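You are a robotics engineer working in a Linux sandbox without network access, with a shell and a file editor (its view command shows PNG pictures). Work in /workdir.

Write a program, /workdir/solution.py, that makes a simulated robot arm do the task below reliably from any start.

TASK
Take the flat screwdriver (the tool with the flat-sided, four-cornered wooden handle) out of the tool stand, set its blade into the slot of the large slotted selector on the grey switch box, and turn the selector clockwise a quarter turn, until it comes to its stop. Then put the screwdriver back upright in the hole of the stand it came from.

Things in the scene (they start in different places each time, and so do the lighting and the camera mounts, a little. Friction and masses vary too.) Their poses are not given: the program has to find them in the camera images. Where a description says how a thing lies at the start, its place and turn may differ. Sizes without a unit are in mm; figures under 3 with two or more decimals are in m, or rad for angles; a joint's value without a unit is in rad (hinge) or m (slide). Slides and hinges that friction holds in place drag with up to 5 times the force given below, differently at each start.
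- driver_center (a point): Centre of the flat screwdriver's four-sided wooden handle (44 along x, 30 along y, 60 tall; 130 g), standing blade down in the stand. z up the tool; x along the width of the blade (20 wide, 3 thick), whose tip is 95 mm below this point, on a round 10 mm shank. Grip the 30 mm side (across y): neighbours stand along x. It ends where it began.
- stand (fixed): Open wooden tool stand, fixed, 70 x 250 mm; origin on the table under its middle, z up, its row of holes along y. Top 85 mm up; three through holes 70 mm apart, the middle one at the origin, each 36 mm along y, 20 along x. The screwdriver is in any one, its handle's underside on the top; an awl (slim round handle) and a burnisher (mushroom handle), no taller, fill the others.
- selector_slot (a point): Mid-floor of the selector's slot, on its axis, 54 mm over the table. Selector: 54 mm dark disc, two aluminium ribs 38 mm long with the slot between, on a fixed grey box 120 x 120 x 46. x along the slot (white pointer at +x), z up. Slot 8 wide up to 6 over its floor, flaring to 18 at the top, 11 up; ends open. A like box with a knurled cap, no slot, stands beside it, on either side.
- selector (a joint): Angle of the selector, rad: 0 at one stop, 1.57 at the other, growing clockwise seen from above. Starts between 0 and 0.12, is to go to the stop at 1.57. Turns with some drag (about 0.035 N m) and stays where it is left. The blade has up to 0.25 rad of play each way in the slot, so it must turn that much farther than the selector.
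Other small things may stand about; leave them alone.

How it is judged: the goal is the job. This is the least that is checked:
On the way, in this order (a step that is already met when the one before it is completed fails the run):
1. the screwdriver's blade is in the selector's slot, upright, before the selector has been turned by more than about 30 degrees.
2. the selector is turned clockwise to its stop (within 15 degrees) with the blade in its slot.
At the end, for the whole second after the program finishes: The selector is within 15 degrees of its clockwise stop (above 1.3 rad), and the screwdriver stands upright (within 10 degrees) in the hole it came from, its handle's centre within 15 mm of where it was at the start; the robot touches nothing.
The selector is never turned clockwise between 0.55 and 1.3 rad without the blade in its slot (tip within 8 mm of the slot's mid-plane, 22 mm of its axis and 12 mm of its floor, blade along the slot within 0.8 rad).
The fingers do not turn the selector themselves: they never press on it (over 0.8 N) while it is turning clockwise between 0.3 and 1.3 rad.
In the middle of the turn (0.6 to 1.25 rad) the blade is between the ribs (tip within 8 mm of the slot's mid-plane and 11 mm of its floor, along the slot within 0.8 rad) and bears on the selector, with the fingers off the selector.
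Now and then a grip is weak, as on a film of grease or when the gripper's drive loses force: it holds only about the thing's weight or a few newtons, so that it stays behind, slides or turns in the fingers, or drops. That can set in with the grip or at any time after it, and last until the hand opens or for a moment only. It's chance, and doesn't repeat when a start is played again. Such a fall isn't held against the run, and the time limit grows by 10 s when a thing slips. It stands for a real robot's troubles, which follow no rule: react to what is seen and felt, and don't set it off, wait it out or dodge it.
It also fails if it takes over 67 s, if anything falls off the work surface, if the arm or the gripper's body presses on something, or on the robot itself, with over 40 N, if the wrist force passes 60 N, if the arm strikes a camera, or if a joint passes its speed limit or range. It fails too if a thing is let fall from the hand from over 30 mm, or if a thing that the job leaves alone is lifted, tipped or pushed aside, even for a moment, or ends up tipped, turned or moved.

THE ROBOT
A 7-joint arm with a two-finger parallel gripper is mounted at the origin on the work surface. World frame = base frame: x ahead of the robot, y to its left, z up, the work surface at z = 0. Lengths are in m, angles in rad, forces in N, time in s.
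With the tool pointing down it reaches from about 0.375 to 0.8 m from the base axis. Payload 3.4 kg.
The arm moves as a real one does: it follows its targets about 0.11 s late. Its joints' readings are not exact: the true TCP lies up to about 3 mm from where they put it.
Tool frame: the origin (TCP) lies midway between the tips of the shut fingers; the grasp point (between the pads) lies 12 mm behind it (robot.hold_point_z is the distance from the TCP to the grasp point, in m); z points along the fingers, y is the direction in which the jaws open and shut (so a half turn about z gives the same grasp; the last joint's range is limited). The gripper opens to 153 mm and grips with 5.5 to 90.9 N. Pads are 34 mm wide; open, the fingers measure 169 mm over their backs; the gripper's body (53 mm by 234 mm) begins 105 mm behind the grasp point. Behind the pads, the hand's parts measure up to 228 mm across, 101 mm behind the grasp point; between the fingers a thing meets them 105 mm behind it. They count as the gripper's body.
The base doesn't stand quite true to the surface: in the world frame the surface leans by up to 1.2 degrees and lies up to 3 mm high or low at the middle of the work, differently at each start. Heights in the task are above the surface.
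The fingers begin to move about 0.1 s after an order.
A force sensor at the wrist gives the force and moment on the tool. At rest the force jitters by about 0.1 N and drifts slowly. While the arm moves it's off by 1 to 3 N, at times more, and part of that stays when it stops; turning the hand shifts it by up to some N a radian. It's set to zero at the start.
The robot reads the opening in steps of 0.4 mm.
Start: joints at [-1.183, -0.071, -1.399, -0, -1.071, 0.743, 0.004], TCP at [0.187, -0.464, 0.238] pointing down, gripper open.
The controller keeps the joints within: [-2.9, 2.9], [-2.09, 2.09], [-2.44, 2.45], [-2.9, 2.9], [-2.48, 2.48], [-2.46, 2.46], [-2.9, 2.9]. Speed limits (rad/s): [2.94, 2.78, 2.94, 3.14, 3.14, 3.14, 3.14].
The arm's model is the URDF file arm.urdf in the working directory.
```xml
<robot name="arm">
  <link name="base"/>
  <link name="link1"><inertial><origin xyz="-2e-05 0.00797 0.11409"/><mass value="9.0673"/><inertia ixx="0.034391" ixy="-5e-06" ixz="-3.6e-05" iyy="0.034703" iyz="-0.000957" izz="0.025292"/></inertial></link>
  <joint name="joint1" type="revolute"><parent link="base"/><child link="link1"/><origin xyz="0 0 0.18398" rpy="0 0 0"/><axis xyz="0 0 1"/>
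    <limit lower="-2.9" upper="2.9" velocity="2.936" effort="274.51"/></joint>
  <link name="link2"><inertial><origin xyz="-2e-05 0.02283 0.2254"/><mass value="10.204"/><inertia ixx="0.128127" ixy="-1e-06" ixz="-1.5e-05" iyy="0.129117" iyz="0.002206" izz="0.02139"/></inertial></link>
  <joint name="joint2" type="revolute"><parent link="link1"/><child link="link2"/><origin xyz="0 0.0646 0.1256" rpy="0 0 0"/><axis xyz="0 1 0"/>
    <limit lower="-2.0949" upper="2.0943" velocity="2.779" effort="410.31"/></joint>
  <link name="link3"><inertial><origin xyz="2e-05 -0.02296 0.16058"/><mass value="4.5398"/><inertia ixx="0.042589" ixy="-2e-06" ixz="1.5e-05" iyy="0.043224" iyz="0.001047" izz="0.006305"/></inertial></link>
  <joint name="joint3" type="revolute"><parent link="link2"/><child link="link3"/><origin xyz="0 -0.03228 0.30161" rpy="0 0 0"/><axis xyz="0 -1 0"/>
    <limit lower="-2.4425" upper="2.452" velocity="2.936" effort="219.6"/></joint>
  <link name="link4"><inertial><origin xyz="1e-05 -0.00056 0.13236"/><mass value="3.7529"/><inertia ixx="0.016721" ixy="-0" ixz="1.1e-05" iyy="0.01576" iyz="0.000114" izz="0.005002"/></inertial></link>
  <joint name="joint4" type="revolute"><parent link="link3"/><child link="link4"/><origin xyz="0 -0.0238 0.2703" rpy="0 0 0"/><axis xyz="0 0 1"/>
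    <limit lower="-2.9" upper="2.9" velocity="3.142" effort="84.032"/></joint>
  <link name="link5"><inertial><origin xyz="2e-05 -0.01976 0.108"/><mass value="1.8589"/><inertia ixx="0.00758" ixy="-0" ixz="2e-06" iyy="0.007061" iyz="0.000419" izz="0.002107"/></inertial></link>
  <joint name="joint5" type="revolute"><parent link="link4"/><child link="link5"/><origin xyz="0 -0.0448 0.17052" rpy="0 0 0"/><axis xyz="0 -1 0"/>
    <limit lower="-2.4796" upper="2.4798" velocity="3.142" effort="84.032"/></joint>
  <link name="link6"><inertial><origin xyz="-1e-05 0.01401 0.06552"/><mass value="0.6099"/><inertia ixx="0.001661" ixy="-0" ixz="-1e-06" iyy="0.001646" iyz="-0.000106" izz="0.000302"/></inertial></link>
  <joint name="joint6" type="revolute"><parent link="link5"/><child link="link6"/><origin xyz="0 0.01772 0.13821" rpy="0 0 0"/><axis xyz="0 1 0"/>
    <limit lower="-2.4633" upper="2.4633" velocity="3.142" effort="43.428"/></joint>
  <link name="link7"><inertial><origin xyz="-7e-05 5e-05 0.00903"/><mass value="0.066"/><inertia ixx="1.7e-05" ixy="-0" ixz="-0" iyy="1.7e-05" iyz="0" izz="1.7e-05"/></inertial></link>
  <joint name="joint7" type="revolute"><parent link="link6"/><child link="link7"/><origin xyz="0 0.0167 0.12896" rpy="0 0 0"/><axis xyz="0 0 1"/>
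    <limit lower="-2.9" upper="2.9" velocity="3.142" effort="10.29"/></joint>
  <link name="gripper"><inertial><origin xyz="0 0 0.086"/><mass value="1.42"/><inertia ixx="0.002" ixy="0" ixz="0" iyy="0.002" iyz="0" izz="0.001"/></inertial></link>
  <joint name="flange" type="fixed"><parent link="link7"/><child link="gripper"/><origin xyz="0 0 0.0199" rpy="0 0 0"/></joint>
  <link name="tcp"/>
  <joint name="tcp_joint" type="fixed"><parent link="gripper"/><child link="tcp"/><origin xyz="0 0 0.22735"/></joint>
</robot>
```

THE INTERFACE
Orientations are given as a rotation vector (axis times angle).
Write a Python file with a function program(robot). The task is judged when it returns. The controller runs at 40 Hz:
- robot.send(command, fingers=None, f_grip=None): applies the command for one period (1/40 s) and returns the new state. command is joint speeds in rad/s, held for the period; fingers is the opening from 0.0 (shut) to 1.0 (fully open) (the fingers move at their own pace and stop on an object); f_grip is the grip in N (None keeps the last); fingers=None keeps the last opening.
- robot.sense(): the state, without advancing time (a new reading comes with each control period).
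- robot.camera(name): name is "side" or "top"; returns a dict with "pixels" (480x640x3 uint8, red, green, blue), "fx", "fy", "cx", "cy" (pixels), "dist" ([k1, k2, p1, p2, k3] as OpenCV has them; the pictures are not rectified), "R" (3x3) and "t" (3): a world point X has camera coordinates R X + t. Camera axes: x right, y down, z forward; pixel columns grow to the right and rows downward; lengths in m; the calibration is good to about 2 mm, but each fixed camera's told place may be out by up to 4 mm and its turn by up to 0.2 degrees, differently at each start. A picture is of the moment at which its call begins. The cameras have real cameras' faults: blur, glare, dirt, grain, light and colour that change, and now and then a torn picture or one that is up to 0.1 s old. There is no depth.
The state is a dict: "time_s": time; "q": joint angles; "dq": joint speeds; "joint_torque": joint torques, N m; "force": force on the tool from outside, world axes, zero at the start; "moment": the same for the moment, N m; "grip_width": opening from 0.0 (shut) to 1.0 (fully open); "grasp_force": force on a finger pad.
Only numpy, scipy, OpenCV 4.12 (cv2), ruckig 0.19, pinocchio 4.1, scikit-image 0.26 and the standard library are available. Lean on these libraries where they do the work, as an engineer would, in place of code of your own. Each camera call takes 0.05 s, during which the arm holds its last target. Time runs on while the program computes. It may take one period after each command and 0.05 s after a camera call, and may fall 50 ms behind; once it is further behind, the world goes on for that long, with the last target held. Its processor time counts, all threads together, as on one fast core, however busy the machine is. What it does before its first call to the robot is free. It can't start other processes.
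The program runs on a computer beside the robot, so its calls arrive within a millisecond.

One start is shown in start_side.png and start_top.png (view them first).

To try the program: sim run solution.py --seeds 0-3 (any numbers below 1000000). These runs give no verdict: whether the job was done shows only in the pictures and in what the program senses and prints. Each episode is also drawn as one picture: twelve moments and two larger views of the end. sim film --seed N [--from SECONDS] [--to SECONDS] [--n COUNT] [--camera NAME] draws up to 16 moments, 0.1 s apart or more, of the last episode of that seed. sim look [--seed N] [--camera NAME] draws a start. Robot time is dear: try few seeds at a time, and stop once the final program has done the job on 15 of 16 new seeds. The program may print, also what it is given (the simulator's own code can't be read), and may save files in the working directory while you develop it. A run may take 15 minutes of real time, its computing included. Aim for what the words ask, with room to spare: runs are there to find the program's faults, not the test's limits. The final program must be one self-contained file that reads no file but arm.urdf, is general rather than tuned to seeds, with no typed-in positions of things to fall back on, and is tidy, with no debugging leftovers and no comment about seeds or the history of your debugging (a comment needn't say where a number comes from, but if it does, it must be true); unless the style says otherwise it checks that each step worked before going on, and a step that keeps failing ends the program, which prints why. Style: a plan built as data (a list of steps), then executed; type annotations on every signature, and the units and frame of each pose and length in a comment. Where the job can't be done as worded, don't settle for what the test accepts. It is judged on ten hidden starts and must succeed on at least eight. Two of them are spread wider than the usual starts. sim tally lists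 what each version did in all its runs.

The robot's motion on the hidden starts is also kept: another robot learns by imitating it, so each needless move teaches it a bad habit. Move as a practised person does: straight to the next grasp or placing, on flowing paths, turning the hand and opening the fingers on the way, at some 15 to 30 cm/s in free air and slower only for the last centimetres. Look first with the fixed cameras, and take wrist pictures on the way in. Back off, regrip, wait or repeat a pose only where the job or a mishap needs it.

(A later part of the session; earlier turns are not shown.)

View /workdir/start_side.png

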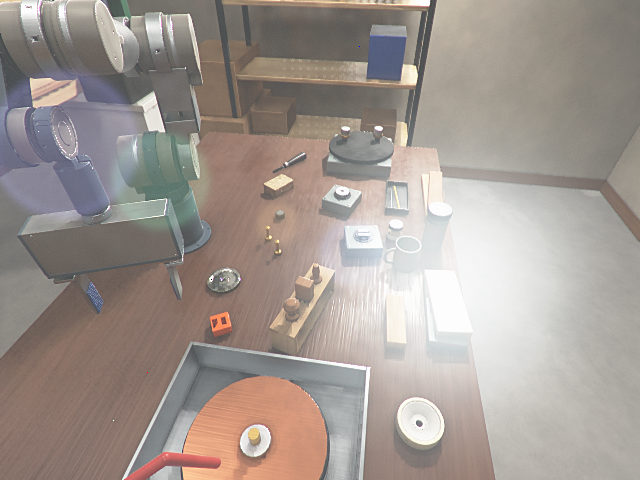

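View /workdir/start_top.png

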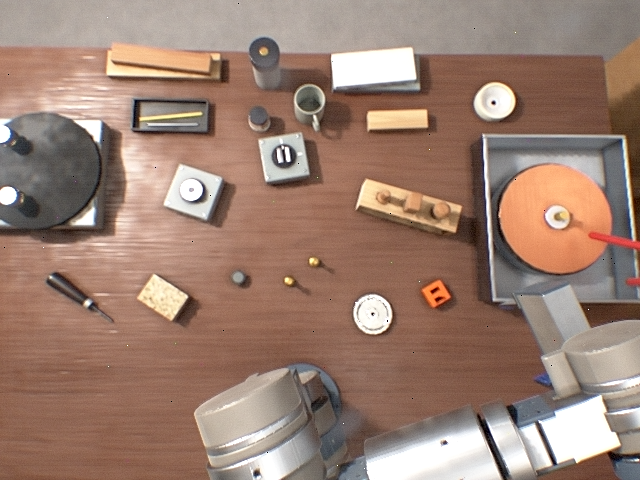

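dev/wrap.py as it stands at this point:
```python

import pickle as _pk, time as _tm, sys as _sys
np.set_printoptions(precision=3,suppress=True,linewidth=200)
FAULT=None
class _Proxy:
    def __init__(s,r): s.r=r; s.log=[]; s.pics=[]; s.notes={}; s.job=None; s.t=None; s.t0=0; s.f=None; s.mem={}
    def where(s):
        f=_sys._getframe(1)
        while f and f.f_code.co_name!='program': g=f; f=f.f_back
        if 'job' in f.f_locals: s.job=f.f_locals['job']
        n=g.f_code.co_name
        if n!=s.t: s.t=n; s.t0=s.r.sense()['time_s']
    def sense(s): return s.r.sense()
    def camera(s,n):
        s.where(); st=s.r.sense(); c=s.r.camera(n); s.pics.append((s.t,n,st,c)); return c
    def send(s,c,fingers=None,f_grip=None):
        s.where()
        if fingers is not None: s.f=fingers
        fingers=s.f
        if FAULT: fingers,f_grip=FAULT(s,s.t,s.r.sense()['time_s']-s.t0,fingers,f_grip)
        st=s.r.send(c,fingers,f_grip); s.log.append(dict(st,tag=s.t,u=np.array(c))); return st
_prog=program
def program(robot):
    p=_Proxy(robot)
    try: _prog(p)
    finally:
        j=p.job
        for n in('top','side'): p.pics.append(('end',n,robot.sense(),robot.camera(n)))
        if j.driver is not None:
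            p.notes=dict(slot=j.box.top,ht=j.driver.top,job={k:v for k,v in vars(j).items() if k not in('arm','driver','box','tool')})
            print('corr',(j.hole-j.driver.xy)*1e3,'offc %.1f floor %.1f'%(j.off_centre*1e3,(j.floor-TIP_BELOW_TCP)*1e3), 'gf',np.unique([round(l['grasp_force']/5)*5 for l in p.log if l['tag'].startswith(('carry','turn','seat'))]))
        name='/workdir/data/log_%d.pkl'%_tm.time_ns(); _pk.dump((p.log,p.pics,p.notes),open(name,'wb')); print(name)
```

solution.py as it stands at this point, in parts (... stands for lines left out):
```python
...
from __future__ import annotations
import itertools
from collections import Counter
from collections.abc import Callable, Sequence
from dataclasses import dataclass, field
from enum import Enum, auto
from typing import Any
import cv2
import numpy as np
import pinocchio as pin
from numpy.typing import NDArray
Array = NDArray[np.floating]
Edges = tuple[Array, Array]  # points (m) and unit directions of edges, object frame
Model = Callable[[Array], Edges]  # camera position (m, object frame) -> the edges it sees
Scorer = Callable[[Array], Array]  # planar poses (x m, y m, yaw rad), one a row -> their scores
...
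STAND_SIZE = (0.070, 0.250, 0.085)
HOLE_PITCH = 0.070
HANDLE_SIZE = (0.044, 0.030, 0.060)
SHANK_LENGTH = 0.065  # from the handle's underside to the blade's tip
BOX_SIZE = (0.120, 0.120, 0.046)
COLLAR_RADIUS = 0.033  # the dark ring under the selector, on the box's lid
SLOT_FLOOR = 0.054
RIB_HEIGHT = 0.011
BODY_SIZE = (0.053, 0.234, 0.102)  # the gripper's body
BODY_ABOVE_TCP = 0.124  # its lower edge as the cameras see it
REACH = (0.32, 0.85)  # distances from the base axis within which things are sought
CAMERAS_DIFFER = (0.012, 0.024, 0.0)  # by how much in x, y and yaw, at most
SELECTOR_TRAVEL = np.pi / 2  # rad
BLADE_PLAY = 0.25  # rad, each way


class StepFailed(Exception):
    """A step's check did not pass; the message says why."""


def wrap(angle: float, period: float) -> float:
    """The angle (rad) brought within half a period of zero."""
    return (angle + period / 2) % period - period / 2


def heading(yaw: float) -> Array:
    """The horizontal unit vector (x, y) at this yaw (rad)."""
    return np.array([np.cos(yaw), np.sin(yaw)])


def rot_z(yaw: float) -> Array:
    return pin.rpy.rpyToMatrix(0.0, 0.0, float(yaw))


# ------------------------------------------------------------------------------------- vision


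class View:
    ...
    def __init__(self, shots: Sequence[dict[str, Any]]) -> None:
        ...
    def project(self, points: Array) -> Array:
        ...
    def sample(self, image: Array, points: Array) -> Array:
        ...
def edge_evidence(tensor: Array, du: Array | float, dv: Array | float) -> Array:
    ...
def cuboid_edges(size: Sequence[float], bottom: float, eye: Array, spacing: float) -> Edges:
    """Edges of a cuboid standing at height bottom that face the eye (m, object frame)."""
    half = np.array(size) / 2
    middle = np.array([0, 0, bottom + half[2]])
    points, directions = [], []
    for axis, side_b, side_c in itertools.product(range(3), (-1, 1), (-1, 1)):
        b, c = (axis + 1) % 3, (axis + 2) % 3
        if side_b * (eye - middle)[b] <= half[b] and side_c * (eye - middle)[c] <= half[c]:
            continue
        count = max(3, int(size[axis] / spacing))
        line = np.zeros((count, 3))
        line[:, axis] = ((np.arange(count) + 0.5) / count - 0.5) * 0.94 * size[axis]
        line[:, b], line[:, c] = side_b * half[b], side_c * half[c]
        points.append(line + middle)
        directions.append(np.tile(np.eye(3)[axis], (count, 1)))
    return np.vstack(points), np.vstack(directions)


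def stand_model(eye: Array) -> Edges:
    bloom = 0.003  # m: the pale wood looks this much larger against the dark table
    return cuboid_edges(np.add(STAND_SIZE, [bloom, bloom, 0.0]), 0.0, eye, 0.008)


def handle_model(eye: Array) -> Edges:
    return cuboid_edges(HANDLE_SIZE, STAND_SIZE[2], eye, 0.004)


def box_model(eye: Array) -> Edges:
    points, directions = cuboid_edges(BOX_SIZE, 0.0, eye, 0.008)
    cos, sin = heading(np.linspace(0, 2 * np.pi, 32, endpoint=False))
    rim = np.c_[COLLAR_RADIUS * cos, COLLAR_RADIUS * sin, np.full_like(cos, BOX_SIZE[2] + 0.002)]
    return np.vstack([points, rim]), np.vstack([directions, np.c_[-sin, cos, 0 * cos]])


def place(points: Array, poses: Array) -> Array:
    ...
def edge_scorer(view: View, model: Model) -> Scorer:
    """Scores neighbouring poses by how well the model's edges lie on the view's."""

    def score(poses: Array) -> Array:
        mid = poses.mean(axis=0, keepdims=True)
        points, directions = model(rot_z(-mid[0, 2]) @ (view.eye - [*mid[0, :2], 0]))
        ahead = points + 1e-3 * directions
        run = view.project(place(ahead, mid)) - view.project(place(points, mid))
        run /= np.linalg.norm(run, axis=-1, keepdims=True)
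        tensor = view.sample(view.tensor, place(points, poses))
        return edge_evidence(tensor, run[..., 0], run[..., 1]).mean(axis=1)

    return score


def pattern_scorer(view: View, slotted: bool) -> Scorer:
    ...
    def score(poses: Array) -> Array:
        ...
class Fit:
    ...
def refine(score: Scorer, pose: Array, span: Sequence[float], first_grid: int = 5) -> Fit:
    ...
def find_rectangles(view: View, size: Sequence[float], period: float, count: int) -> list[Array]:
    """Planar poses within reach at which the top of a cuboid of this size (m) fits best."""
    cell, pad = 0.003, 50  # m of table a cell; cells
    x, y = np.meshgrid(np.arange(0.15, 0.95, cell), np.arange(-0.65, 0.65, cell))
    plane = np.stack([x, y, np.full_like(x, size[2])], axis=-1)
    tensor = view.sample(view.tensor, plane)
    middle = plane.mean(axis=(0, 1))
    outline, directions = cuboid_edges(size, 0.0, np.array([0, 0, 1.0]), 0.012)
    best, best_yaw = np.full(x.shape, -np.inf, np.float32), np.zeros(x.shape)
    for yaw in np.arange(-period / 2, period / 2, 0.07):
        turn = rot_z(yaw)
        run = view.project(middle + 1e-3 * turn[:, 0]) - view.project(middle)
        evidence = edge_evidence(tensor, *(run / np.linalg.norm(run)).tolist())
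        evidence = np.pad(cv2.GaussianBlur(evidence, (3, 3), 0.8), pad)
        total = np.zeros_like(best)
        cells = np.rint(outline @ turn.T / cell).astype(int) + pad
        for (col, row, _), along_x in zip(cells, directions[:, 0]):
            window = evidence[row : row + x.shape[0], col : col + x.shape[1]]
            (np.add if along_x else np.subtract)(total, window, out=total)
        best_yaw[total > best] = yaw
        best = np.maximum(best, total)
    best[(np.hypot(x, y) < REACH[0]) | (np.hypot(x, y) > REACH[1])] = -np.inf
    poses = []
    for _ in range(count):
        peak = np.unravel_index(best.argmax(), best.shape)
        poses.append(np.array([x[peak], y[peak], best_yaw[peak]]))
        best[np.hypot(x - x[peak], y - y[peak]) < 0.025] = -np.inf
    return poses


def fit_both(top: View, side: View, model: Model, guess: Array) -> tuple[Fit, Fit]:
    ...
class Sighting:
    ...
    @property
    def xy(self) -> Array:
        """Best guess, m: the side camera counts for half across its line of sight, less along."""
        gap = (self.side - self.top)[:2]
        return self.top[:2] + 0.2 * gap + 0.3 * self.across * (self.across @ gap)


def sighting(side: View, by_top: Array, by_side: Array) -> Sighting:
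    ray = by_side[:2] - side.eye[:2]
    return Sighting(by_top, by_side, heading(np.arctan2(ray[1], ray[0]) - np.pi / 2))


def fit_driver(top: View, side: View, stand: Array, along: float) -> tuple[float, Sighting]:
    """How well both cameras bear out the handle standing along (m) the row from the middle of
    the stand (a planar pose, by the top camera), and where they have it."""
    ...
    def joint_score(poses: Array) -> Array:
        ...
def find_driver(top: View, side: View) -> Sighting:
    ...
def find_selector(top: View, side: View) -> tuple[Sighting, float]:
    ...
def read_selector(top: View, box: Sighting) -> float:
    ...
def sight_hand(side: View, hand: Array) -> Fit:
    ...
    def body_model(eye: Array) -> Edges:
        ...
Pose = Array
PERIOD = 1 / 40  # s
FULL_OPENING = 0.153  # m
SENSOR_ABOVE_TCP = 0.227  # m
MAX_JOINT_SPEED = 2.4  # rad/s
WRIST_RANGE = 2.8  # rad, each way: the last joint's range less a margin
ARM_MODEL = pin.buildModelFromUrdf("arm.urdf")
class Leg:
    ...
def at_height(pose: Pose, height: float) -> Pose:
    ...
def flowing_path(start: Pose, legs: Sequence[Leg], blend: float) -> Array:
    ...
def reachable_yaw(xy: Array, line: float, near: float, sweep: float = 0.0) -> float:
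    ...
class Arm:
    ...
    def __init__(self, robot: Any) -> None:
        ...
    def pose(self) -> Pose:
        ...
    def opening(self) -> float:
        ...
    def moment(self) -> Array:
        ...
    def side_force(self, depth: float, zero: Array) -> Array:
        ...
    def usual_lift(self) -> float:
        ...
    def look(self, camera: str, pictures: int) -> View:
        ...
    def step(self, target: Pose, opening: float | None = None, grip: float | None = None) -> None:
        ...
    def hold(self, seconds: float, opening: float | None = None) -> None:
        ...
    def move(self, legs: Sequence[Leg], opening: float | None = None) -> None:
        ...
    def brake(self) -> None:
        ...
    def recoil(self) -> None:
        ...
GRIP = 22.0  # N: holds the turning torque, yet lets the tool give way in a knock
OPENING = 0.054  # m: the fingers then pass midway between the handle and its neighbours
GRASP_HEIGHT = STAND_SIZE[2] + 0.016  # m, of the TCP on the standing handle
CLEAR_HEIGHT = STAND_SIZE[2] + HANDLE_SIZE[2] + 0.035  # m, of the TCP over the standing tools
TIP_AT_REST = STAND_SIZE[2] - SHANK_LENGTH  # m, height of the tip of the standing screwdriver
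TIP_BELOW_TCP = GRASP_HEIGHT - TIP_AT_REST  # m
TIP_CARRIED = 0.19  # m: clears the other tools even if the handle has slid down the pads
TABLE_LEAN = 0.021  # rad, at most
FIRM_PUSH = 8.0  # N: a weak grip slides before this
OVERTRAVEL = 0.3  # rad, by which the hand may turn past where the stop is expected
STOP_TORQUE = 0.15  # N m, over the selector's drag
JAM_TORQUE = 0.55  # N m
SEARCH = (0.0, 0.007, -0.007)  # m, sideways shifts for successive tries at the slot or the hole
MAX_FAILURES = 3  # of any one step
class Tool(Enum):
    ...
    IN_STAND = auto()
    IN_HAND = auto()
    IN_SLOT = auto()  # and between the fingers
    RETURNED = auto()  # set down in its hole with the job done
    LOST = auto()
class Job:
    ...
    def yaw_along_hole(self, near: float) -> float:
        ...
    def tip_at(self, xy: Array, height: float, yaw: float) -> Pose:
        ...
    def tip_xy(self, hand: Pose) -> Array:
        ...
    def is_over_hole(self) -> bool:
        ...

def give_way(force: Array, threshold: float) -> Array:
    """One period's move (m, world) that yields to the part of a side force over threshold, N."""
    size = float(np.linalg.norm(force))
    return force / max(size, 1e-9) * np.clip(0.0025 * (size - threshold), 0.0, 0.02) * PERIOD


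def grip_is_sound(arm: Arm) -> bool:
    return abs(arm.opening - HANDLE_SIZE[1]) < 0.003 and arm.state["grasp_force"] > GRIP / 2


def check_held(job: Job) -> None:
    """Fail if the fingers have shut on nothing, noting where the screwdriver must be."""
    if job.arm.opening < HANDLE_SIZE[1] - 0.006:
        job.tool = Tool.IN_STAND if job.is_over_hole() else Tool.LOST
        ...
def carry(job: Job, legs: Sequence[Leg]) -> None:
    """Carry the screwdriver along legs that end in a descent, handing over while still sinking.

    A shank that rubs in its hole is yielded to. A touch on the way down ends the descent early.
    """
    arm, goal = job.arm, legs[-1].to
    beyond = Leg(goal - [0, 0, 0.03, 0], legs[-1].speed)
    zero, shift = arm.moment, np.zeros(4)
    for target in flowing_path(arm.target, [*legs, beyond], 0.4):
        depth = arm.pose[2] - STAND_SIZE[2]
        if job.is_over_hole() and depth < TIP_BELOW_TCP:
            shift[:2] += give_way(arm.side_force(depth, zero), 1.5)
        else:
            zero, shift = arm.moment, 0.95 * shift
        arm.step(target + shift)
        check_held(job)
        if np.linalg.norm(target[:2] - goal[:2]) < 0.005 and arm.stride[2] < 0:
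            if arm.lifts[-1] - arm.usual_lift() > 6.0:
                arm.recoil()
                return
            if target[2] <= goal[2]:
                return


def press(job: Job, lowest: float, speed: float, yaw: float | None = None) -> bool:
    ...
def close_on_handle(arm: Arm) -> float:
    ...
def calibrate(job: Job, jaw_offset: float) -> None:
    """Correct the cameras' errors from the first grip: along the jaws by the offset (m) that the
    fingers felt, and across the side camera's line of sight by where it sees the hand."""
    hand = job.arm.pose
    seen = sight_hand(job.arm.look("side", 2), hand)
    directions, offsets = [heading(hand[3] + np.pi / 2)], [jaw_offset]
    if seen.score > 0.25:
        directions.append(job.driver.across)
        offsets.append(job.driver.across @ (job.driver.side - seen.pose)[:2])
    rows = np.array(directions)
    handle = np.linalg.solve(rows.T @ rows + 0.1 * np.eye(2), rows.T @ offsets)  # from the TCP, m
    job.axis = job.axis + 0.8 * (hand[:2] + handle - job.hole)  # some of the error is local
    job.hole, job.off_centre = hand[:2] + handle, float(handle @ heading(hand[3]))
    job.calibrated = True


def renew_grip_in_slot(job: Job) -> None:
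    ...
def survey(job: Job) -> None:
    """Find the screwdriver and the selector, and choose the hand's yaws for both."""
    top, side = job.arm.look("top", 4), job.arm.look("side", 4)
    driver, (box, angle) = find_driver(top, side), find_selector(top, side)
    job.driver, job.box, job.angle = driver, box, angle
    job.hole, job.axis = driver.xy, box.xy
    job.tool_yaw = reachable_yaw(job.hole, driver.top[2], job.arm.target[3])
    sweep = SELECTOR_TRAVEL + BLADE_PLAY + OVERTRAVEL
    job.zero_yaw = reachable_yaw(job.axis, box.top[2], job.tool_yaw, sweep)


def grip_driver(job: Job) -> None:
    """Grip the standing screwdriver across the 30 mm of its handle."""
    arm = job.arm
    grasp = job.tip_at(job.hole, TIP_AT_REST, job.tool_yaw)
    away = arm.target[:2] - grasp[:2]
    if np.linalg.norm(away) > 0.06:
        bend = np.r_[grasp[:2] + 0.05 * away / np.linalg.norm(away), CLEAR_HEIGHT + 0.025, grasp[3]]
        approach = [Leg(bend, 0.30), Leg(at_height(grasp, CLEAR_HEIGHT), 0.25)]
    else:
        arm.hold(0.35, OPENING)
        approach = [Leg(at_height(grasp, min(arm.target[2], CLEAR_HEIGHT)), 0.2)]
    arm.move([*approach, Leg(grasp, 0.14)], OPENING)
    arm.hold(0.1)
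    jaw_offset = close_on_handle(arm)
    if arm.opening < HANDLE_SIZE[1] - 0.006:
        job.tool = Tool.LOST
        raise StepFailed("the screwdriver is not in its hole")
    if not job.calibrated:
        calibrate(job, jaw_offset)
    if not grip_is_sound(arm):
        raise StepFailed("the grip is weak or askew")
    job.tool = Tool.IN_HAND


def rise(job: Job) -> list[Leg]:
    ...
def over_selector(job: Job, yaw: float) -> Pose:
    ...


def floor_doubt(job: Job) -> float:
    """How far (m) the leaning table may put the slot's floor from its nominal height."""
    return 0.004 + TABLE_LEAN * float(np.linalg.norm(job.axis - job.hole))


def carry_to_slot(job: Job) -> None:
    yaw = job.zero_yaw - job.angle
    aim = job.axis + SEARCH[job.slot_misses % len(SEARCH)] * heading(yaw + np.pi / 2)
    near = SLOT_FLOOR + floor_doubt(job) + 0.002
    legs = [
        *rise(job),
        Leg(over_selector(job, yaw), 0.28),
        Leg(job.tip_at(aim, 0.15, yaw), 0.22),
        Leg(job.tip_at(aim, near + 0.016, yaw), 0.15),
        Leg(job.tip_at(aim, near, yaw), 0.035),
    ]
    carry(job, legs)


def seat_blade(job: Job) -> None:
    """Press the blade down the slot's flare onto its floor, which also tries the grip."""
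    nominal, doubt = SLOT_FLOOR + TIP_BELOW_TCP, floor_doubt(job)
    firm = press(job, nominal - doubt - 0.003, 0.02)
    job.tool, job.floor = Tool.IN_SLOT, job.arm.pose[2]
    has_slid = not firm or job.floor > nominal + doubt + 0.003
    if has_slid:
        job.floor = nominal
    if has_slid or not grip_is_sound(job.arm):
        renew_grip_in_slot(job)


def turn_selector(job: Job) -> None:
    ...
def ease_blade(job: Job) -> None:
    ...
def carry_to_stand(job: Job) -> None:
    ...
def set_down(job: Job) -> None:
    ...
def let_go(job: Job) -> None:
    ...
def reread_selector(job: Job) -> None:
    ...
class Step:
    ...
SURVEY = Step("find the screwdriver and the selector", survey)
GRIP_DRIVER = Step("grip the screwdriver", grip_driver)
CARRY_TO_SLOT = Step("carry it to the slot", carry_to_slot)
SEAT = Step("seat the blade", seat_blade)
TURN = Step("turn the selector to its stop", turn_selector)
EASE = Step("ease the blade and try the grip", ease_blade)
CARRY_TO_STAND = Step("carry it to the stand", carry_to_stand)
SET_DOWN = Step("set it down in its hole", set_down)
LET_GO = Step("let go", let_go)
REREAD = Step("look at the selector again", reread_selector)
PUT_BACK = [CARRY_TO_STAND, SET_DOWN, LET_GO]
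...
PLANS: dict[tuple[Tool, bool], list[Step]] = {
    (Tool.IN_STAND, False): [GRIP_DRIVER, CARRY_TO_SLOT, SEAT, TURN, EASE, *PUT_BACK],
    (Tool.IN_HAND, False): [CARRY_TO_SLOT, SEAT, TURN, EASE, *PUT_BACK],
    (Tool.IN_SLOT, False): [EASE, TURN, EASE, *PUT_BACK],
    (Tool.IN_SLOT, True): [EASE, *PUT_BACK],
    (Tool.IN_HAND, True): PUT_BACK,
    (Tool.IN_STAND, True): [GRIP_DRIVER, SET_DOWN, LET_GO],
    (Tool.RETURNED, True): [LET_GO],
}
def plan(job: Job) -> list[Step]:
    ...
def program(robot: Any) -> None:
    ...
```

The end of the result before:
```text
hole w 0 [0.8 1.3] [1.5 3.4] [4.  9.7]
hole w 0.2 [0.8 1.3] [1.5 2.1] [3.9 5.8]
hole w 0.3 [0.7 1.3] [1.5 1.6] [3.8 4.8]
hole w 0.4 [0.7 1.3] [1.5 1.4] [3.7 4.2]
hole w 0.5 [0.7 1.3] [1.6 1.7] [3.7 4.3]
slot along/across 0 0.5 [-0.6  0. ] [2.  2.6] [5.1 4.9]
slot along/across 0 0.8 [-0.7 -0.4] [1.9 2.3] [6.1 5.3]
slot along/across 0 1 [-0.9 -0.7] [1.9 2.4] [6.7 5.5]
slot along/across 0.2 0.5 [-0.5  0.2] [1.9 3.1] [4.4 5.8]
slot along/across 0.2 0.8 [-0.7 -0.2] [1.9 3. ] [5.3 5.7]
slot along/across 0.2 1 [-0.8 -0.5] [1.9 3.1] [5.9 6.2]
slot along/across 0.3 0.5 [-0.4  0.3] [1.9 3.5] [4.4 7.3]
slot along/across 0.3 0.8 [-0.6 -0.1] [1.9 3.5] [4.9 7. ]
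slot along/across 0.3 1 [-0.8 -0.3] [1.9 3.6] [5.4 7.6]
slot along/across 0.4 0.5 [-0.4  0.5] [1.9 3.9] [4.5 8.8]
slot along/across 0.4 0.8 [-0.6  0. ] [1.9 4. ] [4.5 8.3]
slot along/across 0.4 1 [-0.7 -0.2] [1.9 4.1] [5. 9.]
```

```bash
cd /workdir; python - <<'E'
def sub(s,a,b):
    assert a in s,a
    return s.replace(a,b)
s=open('dev/part_vision.py').read()
a=s.index('    @property\n    def xy'); b=s.index("def sighting")
s=s[:a]+'''    def xy(self, along_share: float = 0.0) -> Array:
        """Best guess, m. The side camera counts for half across its line of sight, and for the
        given share along it, where it is good only for things near to it."""
        gap = (self.side - self.top)[:2]
        gap_across = self.across * (self.across @ gap)
        return self.top[:2] + 0.5 * gap_across + along_share * (gap - gap_across)


'''+s[b:]
s=sub(s,"def sighting(side: View, by_top: Array, by_side: Array) -> Sighting:\n",'def sighting(side: View, by_top: Array, by_side: Array) -> Sighting:\n    """Pair the planar poses (x m, y m, yaw rad) that the two cameras give for one thing."""\n')
s=sub(s,"def rot_z(yaw: float) -> Array:\n",'def rot_z(yaw: float) -> Array:\n    """The matrix of a turn by yaw (rad) about z."""\n')
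s=sub(s,"def heading(yaw: float) -> Array:","def heading(yaw: float | Array) -> Array:")
s=sub(s,'"""Scores neighbouring poses by how well the model\'s edges lie on the view\'s."""','"""Scores neighbouring planar poses by how well the model\'s edges lie on the view\'s."""')
s=sub(s,'"""Edges of a cuboid standing at height bottom that face the eye (m, object frame)."""','"""The edges, a point every spacing, that the eye sees of a cuboid standing at height bottom.\n\n    All lengths are in m, in the cuboid\'s frame.\n    """')
s=sub(s,'"""Planar poses within reach at which the top of a cuboid of this size (m) fits best."""','"""Planar poses within reach at which the top of a cuboid fits best, given its size (m) and\n    the turn (rad) after which it looks the same."""')
s=sub(s,"def box_model(eye: Array) -> Edges:\n",'def box_model(eye: Array) -> Edges:\n    """Either switch box, with the ring under its knob."""\n')
s=sub(s,"def handle_model(eye: Array) -> Edges:\n",'def handle_model(eye: Array) -> Edges:\n    """The screwdriver\'s handle, resting on the stand."""\n')
s=sub(s,"# by how much in x, y and yaw, at most","# how far they may disagree in x m, y m, yaw rad")
open('dev/part_vision.py','w').write(s)
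j=open('dev/part_job.py').read()
j=sub(j,"    job.hole, job.axis = driver.xy, box.xy\n","    job.hole, job.axis = driver.xy(along_share=0.4), box.xy()\n")
j=sub(j,"    job.axis = job.axis + 0.8 * (hand[:2] + handle - job.hole)  # some of the error is local\n    job.hole, job.off_centre = hand[:2] + handle, float(handle @ heading(hand[3]))\n","    job.hole, job.off_centre = hand[:2] + handle, float(handle @ heading(hand[3]))\n    job.axis = job.axis + 0.8 * (job.hole - job.driver.xy())  # the rest of the error is local\n")
j=sub(j,"def grip_is_sound(arm: Arm) -> bool:\n",'def grip_is_sound(arm: Arm) -> bool:\n    """Whether the pads lie flat on the handle and press as ordered."""\n')
j=sub(j,"def carry_to_slot(job: Job) -> None:\n",'def carry_to_slot(job: Job) -> None:\n    """Bring the blade in one sweep to just over the slot, lined up with it."""\n')
j=sub(j,"    near = SLOT_FLOOR + floor_doubt(job) + 0.002\n","    near = SLOT_FLOOR + floor_doubt(job) + 0.002  # m, height of the tip\n")
j=sub(j,"    nominal, doubt = SLOT_FLOOR + TIP_BELOW_TCP, floor_doubt(job)\n","    nominal, doubt = SLOT_FLOOR + TIP_BELOW_TCP, floor_doubt(job)  # m, height of the TCP\n")
j=sub(j,"        depth = arm.pose[2] - STAND_SIZE[2]\n","        depth = arm.pose[2] - STAND_SIZE[2]  # m, of the stand's top below the TCP\n")
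j=sub(j,"    away = arm.target[:2] - grasp[:2]\n","    away = arm.target[:2] - grasp[:2]  # m\n")
open('dev/part_job.py','w').write(j)
E
sed -i 's/j.driver.xy)/j.driver.xy(.4))/' dev/wrap.py
cat dev/part_vision.py dev/part_robot.py dev/part_job.py > solution.py; awk 'length>100{print FILENAME": "FNR}' solution.py; wc -l solution.py; sed -n '/^# -* motion/,$p' solution.py
```

```text
897 solution.py
# ------------------------------------------------------------------------------------- motion

# A Pose is (x m, y m, z m, yaw rad) of the TCP in the world, fingers pointing down, yaw being
# that of the hand's x axis. With the screwdriver in hand, that axis lies along the blade's width.
Pose = Array
PERIOD = 1 / 40  # s
FULL_OPENING = 0.153  # m
SENSOR_ABOVE_TCP = 0.227  # m
MAX_JOINT_SPEED = 2.4  # rad/s
WRIST_RANGE = 2.8  # rad, each way: the last joint's range less a margin
ARM_MODEL = pin.buildModelFromUrdf("arm.urdf")


@dataclass(frozen=True)
class Leg:
    """A straight stretch of a path."""

    to: Pose
    speed: float  # m/s
    turn_rate: float = 1.8  # rad/s


def at_height(pose: Pose, height: float) -> Pose:
    """The same Pose with the TCP at this height, m."""
    return np.r_[pose[:2], height, pose[3]]


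def flowing_path(start: Pose, legs: Sequence[Leg], blend: float) -> Array:
    """One Pose a period along the legs, corners and speed changes spread over blend seconds."""
    corners, times = [start], [0.0]
    for leg in legs:
        change = leg.to - corners[-1]
        duration = max(np.linalg.norm(change[:3]) / leg.speed, abs(change[3]) / leg.turn_rate)
        corners.append(leg.to)
        times.append(times[-1] + duration + 1e-6)
    window = np.hanning(round(blend / PERIOD) + 2)[1:-1]
    ticks = np.arange(2 - len(window), times[-1] / PERIOD + len(window)) * PERIOD
    tracks = [np.interp(ticks, times, track) for track in np.transpose(corners)]
    return np.transpose([np.convolve(t, window / window.sum(), "valid") for t in tracks])


def reachable_yaw(xy: Array, line: float, near: float, sweep: float = 0.0) -> float:
    """Of the hand yaws that lie along the line (rad) at xy (m) and leave the wrist room to turn
    clockwise by sweep (rad), the one closest to near (rad)."""
    centre = np.pi + np.arctan2(xy[1], xy[0])  # the yaw with the last joint at zero
    yaws = centre + wrap(line - centre, np.pi) + np.pi * np.arange(-1, 2)
    yaws = yaws[(yaws <= centre + WRIST_RANGE) & (yaws - sweep >= centre - WRIST_RANGE)]
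    return float(yaws[np.abs(yaws - near).argmin()])


class Arm:
    """Cartesian control of the arm, and its senses in metres and newtons."""

    def __init__(self, robot: Any) -> None:
        self.robot = robot
        self.data = ARM_MODEL.createData()
        self.tcp = ARM_MODEL.getFrameId("tcp")
        self.state = robot.sense()
        self.joints = np.array(self.state["q"])  # the controller's target, rad
        self.posture = self.joints.copy()  # the spare joint freedom is drawn towards this, rad
        self.target = self.pose  # the Pose last ordered
        self.stride = np.zeros(4)  # the target's change in the last period, m and rad
        self.lifts = [0.0]  # upward force readings so far, N

    @property
    def pose(self) -> Pose:
        """Where the joints say the hand is."""
        q = np.array(self.state["q"])
        pin.framesForwardKinematics(ARM_MODEL, self.data, q)
        frame = self.data.oMf[self.tcp]
        yaw, rough = np.arctan2(frame.rotation[1, 0], frame.rotation[0, 0]), np.pi + q[0] - q[6]
        return np.append(frame.translation, rough + wrap(yaw - rough, 2 * np.pi))

    @property
    def opening(self) -> float:
        """Between the pads, m."""
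        return self.state["grip_width"] * FULL_OPENING

    @property
    def moment(self) -> Array:
        """On the hand, about the wrist sensor, N m, world axes."""
        return np.array(self.state["moment"])

    def side_force(self, depth: float, zero: Array) -> Array:
        """Horizontal force (N, world) acting depth m below the TCP, from the quieter moment."""
        moment = self.moment - zero
        return np.array([-moment[1], moment[0]]) / (SENSOR_ABOVE_TCP + depth)

    def usual_lift(self) -> float:
        """The upward force reading of late, N: the zero from which contacts are measured."""
        return float(np.median(self.lifts[-16:]))

    def look(self, camera: str, pictures: int) -> View:
        return View([self.robot.camera(camera) for _ in range(pictures)])

    def step(self, target: Pose, opening: float | None = None, grip: float | None = None) -> None:
        """One control period towards the target; opening in m, grip in N."""
        rotation = rot_z(target[3]) @ np.diag([1.0, -1.0, -1.0])
        q = self.joints.copy()
        for _ in range(3):
            jacobian = pin.computeFrameJacobian(
                ARM_MODEL, self.data, q, self.tcp, pin.LOCAL_WORLD_ALIGNED
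            )
            frame = pin.updateFramePlacement(ARM_MODEL, self.data, self.tcp)
            error = np.append(target[:3] - frame.translation, pin.log3(rotation @ frame.rotation.T))
            drift = 0.01 * (self.posture - q)
            inverse = jacobian.T @ np.linalg.inv(jacobian @ jacobian.T + 1e-5 * np.eye(6))
            q += drift + inverse @ (error - jacobian @ drift)
        q = np.clip(q, ARM_MODEL.lowerPositionLimit + 0.03, ARM_MODEL.upperPositionLimit - 0.03)
        speeds = (q - self.joints) / PERIOD
        speeds /= max(1.0, np.abs(speeds).max() / MAX_JOINT_SPEED)
        fingers = None if opening is None else opening / FULL_OPENING
        self.state = self.robot.send(speeds, fingers, grip)
        self.joints += speeds * PERIOD
        self.stride, self.target = target - self.target, np.array(target)
        self.lifts.append(self.state["force"][2])

    def hold(self, seconds: float, opening: float | None = None) -> None:
        """Keep the hand where it is; opening in m."""
        for _ in range(round(seconds / PERIOD)):
            self.step(self.target, opening)

    def move(self, legs: Sequence[Leg], opening: float | None = None) -> None:
        """Follow the legs to their end, stopping if the hand meets something; opening in m."""
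        for target in flowing_path(self.target, legs, 0.5):
            self.step(target, opening)
            if self.lifts[-1] - self.usual_lift() > 12.0:
                self.recoil()
                raise StepFailed("the hand met something on its way")

    def brake(self) -> None:
        """Come smoothly to rest."""
        stride = self.stride
        for share in np.linspace(1.0, 0.0, 7)[1:]:
            self.step(self.target + share * stride)

    def recoil(self) -> None:
        """Stop a descent at once by taking the target back up to the lagging hand."""
        self.step(at_height(self.target, max(self.target[2], self.pose[2] - 0.0003)))


# ------------------------------------------------------------------------------------ the job

GRIP = 22.0  # N: holds the turning torque, yet lets the tool give way in a knock
OPENING = 0.054  # m: the fingers then pass midway between the handle and its neighbours
GRASP_HEIGHT = STAND_SIZE[2] + 0.016  # m, of the TCP on the standing handle
CLEAR_HEIGHT = STAND_SIZE[2] + HANDLE_SIZE[2] + 0.035  # m, of the TCP over the standing tools
TIP_AT_REST = STAND_SIZE[2] - SHANK_LENGTH  # m, height of the tip of the standing screwdriver
TIP_BELOW_TCP = GRASP_HEIGHT - TIP_AT_REST  # m
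TIP_CARRIED = 0.19  # m: clears the other tools even if the handle has slid down the pads
TABLE_LEAN = 0.021  # rad, at most
FIRM_PUSH = 8.0  # N: a weak grip slides before this
OVERTRAVEL = 0.3  # rad, by which the hand may turn past where the stop is expected
STOP_TORQUE = 0.15  # N m, over the selector's drag
JAM_TORQUE = 0.55  # N m
SEARCH = (0.0, 0.007, -0.007)  # m, sideways shifts for successive tries at the slot or the hole
MAX_FAILURES = 3  # of any one step


class Tool(Enum):
    """Where the screwdriver is."""

    IN_STAND = auto()
    IN_HAND = auto()
    IN_SLOT = auto()  # and between the fingers
    RETURNED = auto()  # set down in its hole with the job done
    LOST = auto()


@dataclass
class Job:
    """What is known so far. Places are in m, in the world frame as the arm's joints have it."""

    arm: Arm
    vantage: Pose  # from here the arm hides nothing from the cameras
    driver: Sighting | None = None
    box: Sighting | None = None
    hole: Array = field(init=False)  # x, y of the screwdriver's hole
    axis: Array = field(init=False)  # x, y of the selector's axis
    calibrated: bool = False  # hole and axis have been corrected by the first grip
    tool: Tool = Tool.IN_STAND
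    tool_yaw: float = 0.0  # rad, the hand's yaw for gripping the standing screwdriver
    zero_yaw: float = 0.0  # rad, the hand's yaw with the blade along the slot at angle 0
    off_centre: float = 0.0  # m, of the screwdriver's axis along the hand's x axis
    floor: float = 0.0  # m, height of the TCP with the blade on the slot's floor
    angle: float | None = None  # rad, the selector's; None while it is in doubt
    turned: bool = False
    slot_misses: int = 0
    hole_misses: int = 0

    def yaw_along_hole(self, near: float) -> float:
        """The hand yaw (rad) close to near at which the blade lies along its hole."""
        return reachable_yaw(self.hole, self.driver.top[2] + np.pi / 2, near)

    def tip_at(self, xy: Array, height: float, yaw: float) -> Pose:
        """The Pose that puts the blade's tip at xy and this height, m."""
        return np.r_[xy - self.off_centre * heading(yaw), height + TIP_BELOW_TCP, yaw]

    def tip_xy(self, hand: Pose) -> Array:
        """Where (m) the blade's tip is with the hand at this Pose."""
        return hand[:2] + self.off_centre * heading(hand[3])

    def is_over_hole(self) -> bool:
        return bool(np.linalg.norm(self.tip_xy(self.arm.pose) - self.hole) < 0.015)


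def give_way(force: Array, threshold: float) -> Array:
    """One period's move (m, world) that yields to the part of a side force over threshold, N."""
    size = float(np.linalg.norm(force))
    return force / max(size, 1e-9) * np.clip(0.0025 * (size - threshold), 0.0, 0.02) * PERIOD


def grip_is_sound(arm: Arm) -> bool:
    """Whether the pads lie flat on the handle and press as ordered."""
    return abs(arm.opening - HANDLE_SIZE[1]) < 0.003 and arm.state["grasp_force"] > GRIP / 2


def check_held(job: Job) -> None:
    """Fail if the fingers have shut on nothing, noting where the screwdriver must be."""
    if job.arm.opening < HANDLE_SIZE[1] - 0.006:
        job.tool = Tool.IN_STAND if job.is_over_hole() else Tool.LOST
        job.tool_yaw = job.arm.pose[3]
        job.arm.brake()
        raise StepFailed("the screwdriver slipped out of the fingers")


def carry(job: Job, legs: Sequence[Leg]) -> None:
    """Carry the screwdriver along legs that end in a descent, handing over while still sinking.

    A shank that rubs in its hole is yielded to. A touch on the way down ends the descent early.
    """
    arm, goal = job.arm, legs[-1].to
    beyond = Leg(goal - [0, 0, 0.03, 0], legs[-1].speed)
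    zero, shift = arm.moment, np.zeros(4)
    for target in flowing_path(arm.target, [*legs, beyond], 0.4):
        depth = arm.pose[2] - STAND_SIZE[2]  # m, of the stand's top below the TCP
        if job.is_over_hole() and depth < TIP_BELOW_TCP:
            shift[:2] += give_way(arm.side_force(depth, zero), 1.5)
        else:
            zero, shift = arm.moment, 0.95 * shift
        arm.step(target + shift)
        check_held(job)
        if np.linalg.norm(target[:2] - goal[:2]) < 0.005 and arm.stride[2] < 0:
            if arm.lifts[-1] - arm.usual_lift() > 6.0:
                arm.recoil()
                return
            if target[2] <= goal[2]:
                return


def press(job: Job, lowest: float, speed: float, yaw: float | None = None) -> bool:
    """Lower the TCP at speed (m/s), yielding sideways, until the screwdriver stands on something.

    Returns whether it bore a firm push before the TCP was down to lowest (m); if not, it has slid
    in the fingers. The hand turns to yaw (rad) meanwhile, if that is given.
    """
    arm = job.arm
    unloaded, zero = arm.usual_lift(), arm.moment
    firm_periods, landed = 0, False
    for _ in range(round(10.0 / PERIOD)):
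        load, side = arm.lifts[-1] - unloaded, arm.side_force(TIP_BELOW_TCP, zero)
        is_firm = load > max(FIRM_PUSH, 2.5 * np.linalg.norm(side))  # a slope pushes sideways
        firm_periods = firm_periods + 1 if is_firm else 0
        if firm_periods >= 3:
            return True
        if arm.target[2] < lowest:
            return False
        if load > 4.0 and not landed:
            landed = True
            arm.recoil()
            continue
        sink = np.clip(0.0007 * (1.7 * FIRM_PUSH - load), -0.01, speed) if load > 3.0 else speed
        turn = 0.0 if yaw is None else np.clip((yaw - arm.target[3]) / PERIOD, -1.0, 1.0)  # rad/s
        arm.step(arm.target + np.r_[give_way(side, 0.4), -sink * PERIOD, turn * PERIOD])
        check_held(job)
    raise StepFailed("the screwdriver is jammed")


def close_on_handle(arm: Arm) -> float:
    """Close the fingers gently. Returns how far (m) along the jaws' line the handle stood off
    centre, which shows in the opening at which the first finger touches it."""
    jaws = heading(arm.target[3] + np.pi / 2)
    pushes: list[float] = []  # N, along the jaws' line
    offset = None
    for order in np.arange(arm.opening, 0.0, -0.06 * PERIOD):
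        arm.step(arm.target, order, GRIP)
        pushes.append(arm.side_force(0.0, np.zeros(3)) @ jaws)
        touch = pushes[-1] - np.median(pushes)
        if offset is None and len(pushes) > 5 and abs(touch) > 0.18:
            offset = np.sign(touch) * (arm.opening - HANDLE_SIZE[1]) / 2
        if arm.state["grasp_force"] > GRIP / 2:
            break
    arm.hold(0.05, 0.0)
    return float(offset or 0.0)


def calibrate(job: Job, jaw_offset: float) -> None:
    """Correct the cameras' errors from the first grip: along the jaws by the offset (m) that the
    fingers felt, and across the side camera's line of sight by where it sees the hand."""
    hand = job.arm.pose
    seen = sight_hand(job.arm.look("side", 2), hand)
    directions, offsets = [heading(hand[3] + np.pi / 2)], [jaw_offset]
    if seen.score > 0.25:
        directions.append(job.driver.across)
        offsets.append(job.driver.across @ (job.driver.side - seen.pose)[:2])
    rows = np.array(directions)
    handle = np.linalg.solve(rows.T @ rows + 0.1 * np.eye(2), rows.T @ offsets)  # from the TCP, m
    job.hole, job.off_centre = hand[:2] + handle, float(handle @ heading(hand[3]))
    job.axis = job.axis + 0.8 * (job.hole - job.driver.xy())  # the rest of the error is local
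    job.calibrated = True


def renew_grip_in_slot(job: Job) -> None:
    """Loosen the fingers round the screwdriver standing in the slot and grip it at job.floor."""
    arm = job.arm
    for slack in (0.005, 0.010):  # m: little enough for the fingers to keep it upright
        print("the grip is weak or has shifted: gripping again")
        arm.hold(0.2, HANDLE_SIZE[1] + slack)
        arm.move([Leg(at_height(arm.target, job.floor), 0.08)])
        close_on_handle(arm)
        arm.hold(0.1)
        if press(job, job.floor - 0.004, 0.01) and grip_is_sound(arm):
            job.floor = arm.pose[2]
            return
    raise StepFailed("the grip stays weak")


def survey(job: Job) -> None:
    """Find the screwdriver and the selector, and choose the hand's yaws for both."""
    top, side = job.arm.look("top", 4), job.arm.look("side", 4)
    driver, (box, angle) = find_driver(top, side), find_selector(top, side)
    job.driver, job.box, job.angle = driver, box, angle
    job.hole, job.axis = driver.xy(along_share=0.4), box.xy()
    job.tool_yaw = reachable_yaw(job.hole, driver.top[2], job.arm.target[3])
    sweep = SELECTOR_TRAVEL + BLADE_PLAY + OVERTRAVEL
    job.zero_yaw = reachable_yaw(job.axis, box.top[2], job.tool_yaw, sweep)


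def grip_driver(job: Job) -> None:
    """Grip the standing screwdriver across the 30 mm of its handle."""
    arm = job.arm
    grasp = job.tip_at(job.hole, TIP_AT_REST, job.tool_yaw)
    away = arm.target[:2] - grasp[:2]  # m
    if np.linalg.norm(away) > 0.06:
        bend = np.r_[grasp[:2] + 0.05 * away / np.linalg.norm(away), CLEAR_HEIGHT + 0.025, grasp[3]]
        approach = [Leg(bend, 0.30), Leg(at_height(grasp, CLEAR_HEIGHT), 0.25)]
    else:
        arm.hold(0.35, OPENING)
        approach = [Leg(at_height(grasp, min(arm.target[2], CLEAR_HEIGHT)), 0.2)]
    arm.move([*approach, Leg(grasp, 0.14)], OPENING)
    arm.hold(0.1)
    jaw_offset = close_on_handle(arm)
    if arm.opening < HANDLE_SIZE[1] - 0.006:
        job.tool = Tool.LOST
        raise StepFailed("the screwdriver is not in its hole")
    if not job.calibrated:
        calibrate(job, jaw_offset)
    if not grip_is_sound(arm):
        raise StepFailed("the grip is weak or askew")
    job.tool = Tool.IN_HAND


def rise(job: Job) -> list[Leg]:
    """Legs that take the held screwdriver up to carrying height from wherever it is.

    Standing in the stand, the blade lies across its hole and is as wide as that, so it is given
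    a quarter turn, towards the slot's yaw, before it comes up to the hole.
    """
    here = job.arm.target
    xy, height, yaw = job.tip_xy(here), here[2] - TIP_BELOW_TCP, here[3]
    if not job.is_over_hole():
        return [Leg(job.tip_at(xy, max(height, 0.14), yaw), 0.22)]
    legs = []
    if height < STAND_SIZE[2] / 2:
        legs.append(Leg(job.tip_at(job.hole, height + 0.005, yaw), 0.06))
        yaw = job.yaw_along_hole(yaw + 0.1 * np.sign(job.zero_yaw - yaw))
        legs.append(Leg(job.tip_at(job.hole, height + 0.028, yaw), 0.10, 2.1))
    return [*legs, Leg(job.tip_at(job.hole, TIP_CARRIED, yaw), 0.22)]


def over_selector(job: Job, yaw: float) -> Pose:
    """The Pose at carrying height where the path from the stand bends down to the selector."""
    way = job.hole - job.axis
    return job.tip_at(job.axis + 0.05 * way / np.linalg.norm(way), TIP_CARRIED, yaw)


def floor_doubt(job: Job) -> float:
    """How far (m) the leaning table may put the slot's floor from its nominal height."""
    return 0.004 + TABLE_LEAN * float(np.linalg.norm(job.axis - job.hole))


def carry_to_slot(job: Job) -> None:
    """Bring the blade in one sweep to just over the slot, lined up with it."""
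    yaw = job.zero_yaw - job.angle
    aim = job.axis + SEARCH[job.slot_misses % len(SEARCH)] * heading(yaw + np.pi / 2)
    near = SLOT_FLOOR + floor_doubt(job) + 0.002  # m, height of the tip
    legs = [
        *rise(job),
        Leg(over_selector(job, yaw), 0.28),
        Leg(job.tip_at(aim, 0.15, yaw), 0.22),
        Leg(job.tip_at(aim, near + 0.016, yaw), 0.15),
        Leg(job.tip_at(aim, near, yaw), 0.035),
    ]
    carry(job, legs)


def seat_blade(job: Job) -> None:
    """Press the blade down the slot's flare onto its floor, which also tries the grip."""
    nominal, doubt = SLOT_FLOOR + TIP_BELOW_TCP, floor_doubt(job)  # m, height of the TCP
    firm = press(job, nominal - doubt - 0.003, 0.02)
    job.tool, job.floor = Tool.IN_SLOT, job.arm.pose[2]
    has_slid = not firm or job.floor > nominal + doubt + 0.003
    if has_slid:
        job.floor = nominal
    if has_slid or not grip_is_sound(job.arm):
        renew_grip_in_slot(job)


def turn_selector(job: Job) -> None:
    """Turn clockwise, the blade just off the floor and free to centre, until the stop is felt."""
    arm = job.arm
    stop = job.zero_yaw - SELECTOR_TRAVEL - BLADE_PLAY  # rad, the hand's yaw there
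    arm.step(at_height(arm.target, job.floor + 0.001))
    arm.hold(0.1)
    start, axis, zero = arm.target, job.tip_xy(arm.target), arm.moment
    legs = [
        Leg(np.append(start[:3], min(start[3], stop + 0.03)), 1.0, 1.3),
        Leg(np.append(start[:3], stop - OVERTRAVEL), 1.0, 0.35),
    ]
    drag = 0.0  # N m
    for target in flowing_path(start, legs, 0.3):
        axis = axis + give_way(arm.side_force(TIP_BELOW_TCP, zero), 0.5)
        arm.step(job.tip_at(axis, start[2] - TIP_BELOW_TCP, target[3]))
        torque = arm.moment[2] - zero[2]
        if not grip_is_sound(arm):
            raise StepFailed("the grip gave way in the turn")
        if torque > JAM_TORQUE:
            break
        if arm.pose[3] > stop + 0.12:
            drag = torque
        elif torque > max(drag, 0.1) + STOP_TORQUE:
            job.turned = True
            return
    job.tool, job.angle = Tool.IN_HAND, None
    job.slot_misses += 1
    raise StepFailed("the stop was not felt where it should be")


def ease_blade(job: Job) -> None:
    """Take the twist off the blade and lean on it, to be sure of the grip before going on."""
    firm = press(job, job.floor - 0.004, 0.012, job.arm.pose[3] + 0.2)
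    if not firm or not grip_is_sound(job.arm):
        renew_grip_in_slot(job)


def carry_to_stand(job: Job) -> None:
    """Bring the blade down into its hole, lying along it, where it has room to spare."""
    yaw = job.yaw_along_hole(job.arm.target[3])
    aim = job.hole + SEARCH[job.hole_misses % len(SEARCH)] * heading(yaw)
    legs = rise(job)
    if not job.is_over_hole():
        legs.append(Leg(over_selector(job, job.arm.target[3]), 0.25))
    legs += [
        Leg(job.tip_at(aim, TIP_CARRIED, yaw), 0.28),
        Leg(job.tip_at(aim, STAND_SIZE[2] + 0.02, yaw), 0.20),
        Leg(job.tip_at(aim, TIP_AT_REST + 0.013, yaw), 0.06),
        Leg(job.tip_at(aim, TIP_AT_REST + 0.003, yaw), 0.03),
    ]
    job.tool = Tool.IN_HAND
    carry(job, legs)


def set_down(job: Job) -> None:
    """Lower the handle onto the stand's top."""
    far = job.arm.target[2] > GRASP_HEIGHT + 0.01
    press(job, GRASP_HEIGHT - 0.014, 0.025 if far else 0.009)
    if job.arm.pose[2] > STAND_SIZE[2] + HANDLE_SIZE[2] + 0.003:  # too high for the handle to rest
        job.hole_misses += 1
        raise StepFailed("the blade missed the hole")
    job.tool = Tool.RETURNED


def let_go(job: Job) -> None:
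    """Open the fingers and draw them up clear of the tools."""
    arm = job.arm
    arm.hold(0.2, OPENING)
    if arm.state["grasp_force"] > 2.0:
        raise StepFailed("the fingers did not open")
    arm.move([Leg(at_height(arm.target, CLEAR_HEIGHT), 0.2)])


def reread_selector(job: Job) -> None:
    """Take the arm out of the top camera's way and see how far the selector has turned."""
    arm, height = job.arm, TIP_CARRIED + TIP_BELOW_TCP
    legs = [Leg(at_height(arm.target, height), 0.2)]
    if np.linalg.norm(arm.target[:2] - job.vantage[:2]) > 0.01:
        legs += [Leg(np.r_[xy, height, job.vantage[3]], 0.3) for xy in (job.hole, job.vantage[:2])]
    arm.move(legs)
    arm.hold(0.2)
    check_held(job)
    job.angle = read_selector(arm.look("top", 4), job.box)


# ----------------------------------------------------------------------------------- the plan


@dataclass(frozen=True)
class Step:
    """An action that checks its own result and raises StepFailed if it did not work."""

    name: str
    run: Callable[[Job], None]


SURVEY = Step("find the screwdriver and the selector", survey)
GRIP_DRIVER = Step("grip the screwdriver", grip_driver)
CARRY_TO_SLOT = Step("carry it to the slot", carry_to_slot)
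SEAT = Step("seat the blade", seat_blade)
TURN = Step("turn the selector to its stop", turn_selector)
EASE = Step("ease the blade and try the grip", ease_blade)
CARRY_TO_STAND = Step("carry it to the stand", carry_to_stand)
SET_DOWN = Step("set it down in its hole", set_down)
LET_GO = Step("let go", let_go)
REREAD = Step("look at the selector again", reread_selector)

PUT_BACK = [CARRY_TO_STAND, SET_DOWN, LET_GO]
# The rest of the job, by where the screwdriver is and whether the selector has been turned.
PLANS: dict[tuple[Tool, bool], list[Step]] = {
    (Tool.IN_STAND, False): [GRIP_DRIVER, CARRY_TO_SLOT, SEAT, TURN, EASE, *PUT_BACK],
    (Tool.IN_HAND, False): [CARRY_TO_SLOT, SEAT, TURN, EASE, *PUT_BACK],
    (Tool.IN_SLOT, False): [EASE, TURN, EASE, *PUT_BACK],
    (Tool.IN_SLOT, True): [EASE, *PUT_BACK],
    (Tool.IN_HAND, True): PUT_BACK,
    (Tool.IN_STAND, True): [GRIP_DRIVER, SET_DOWN, LET_GO],
    (Tool.RETURNED, True): [LET_GO],
}


def plan(job: Job) -> list[Step]:
    """The steps that lead from what is known now to the end of the job."""
    look = [SURVEY] if job.driver is None else [REREAD] if job.angle is None else []
    return look + PLANS[job.tool, job.turned]


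def program(robot: Any) -> None:
    """Carry out the plan, planning anew after each step that fails."""
    arm = Arm(robot)
    job = Job(arm, vantage=arm.target)
    steps, failures = plan(job), Counter[str]()
    while steps:
        step = steps.pop(0)
        try:
            step.run(job)
        except StepFailed as why:
            failures[step.name] += 1
            print(f"{arm.state['time_s']:.1f} s: could not {step.name}: {why}")
            if job.tool is Tool.LOST:
                print("giving up: the screwdriver has fallen, and can only be gripped upright")
                return
            if failures[step.name] >= MAX_FAILURES:
                print("giving up: that step keeps failing")
                return
            steps = plan(job)
    print("done: the selector is at its stop and the screwdriver is back in its hole")
```

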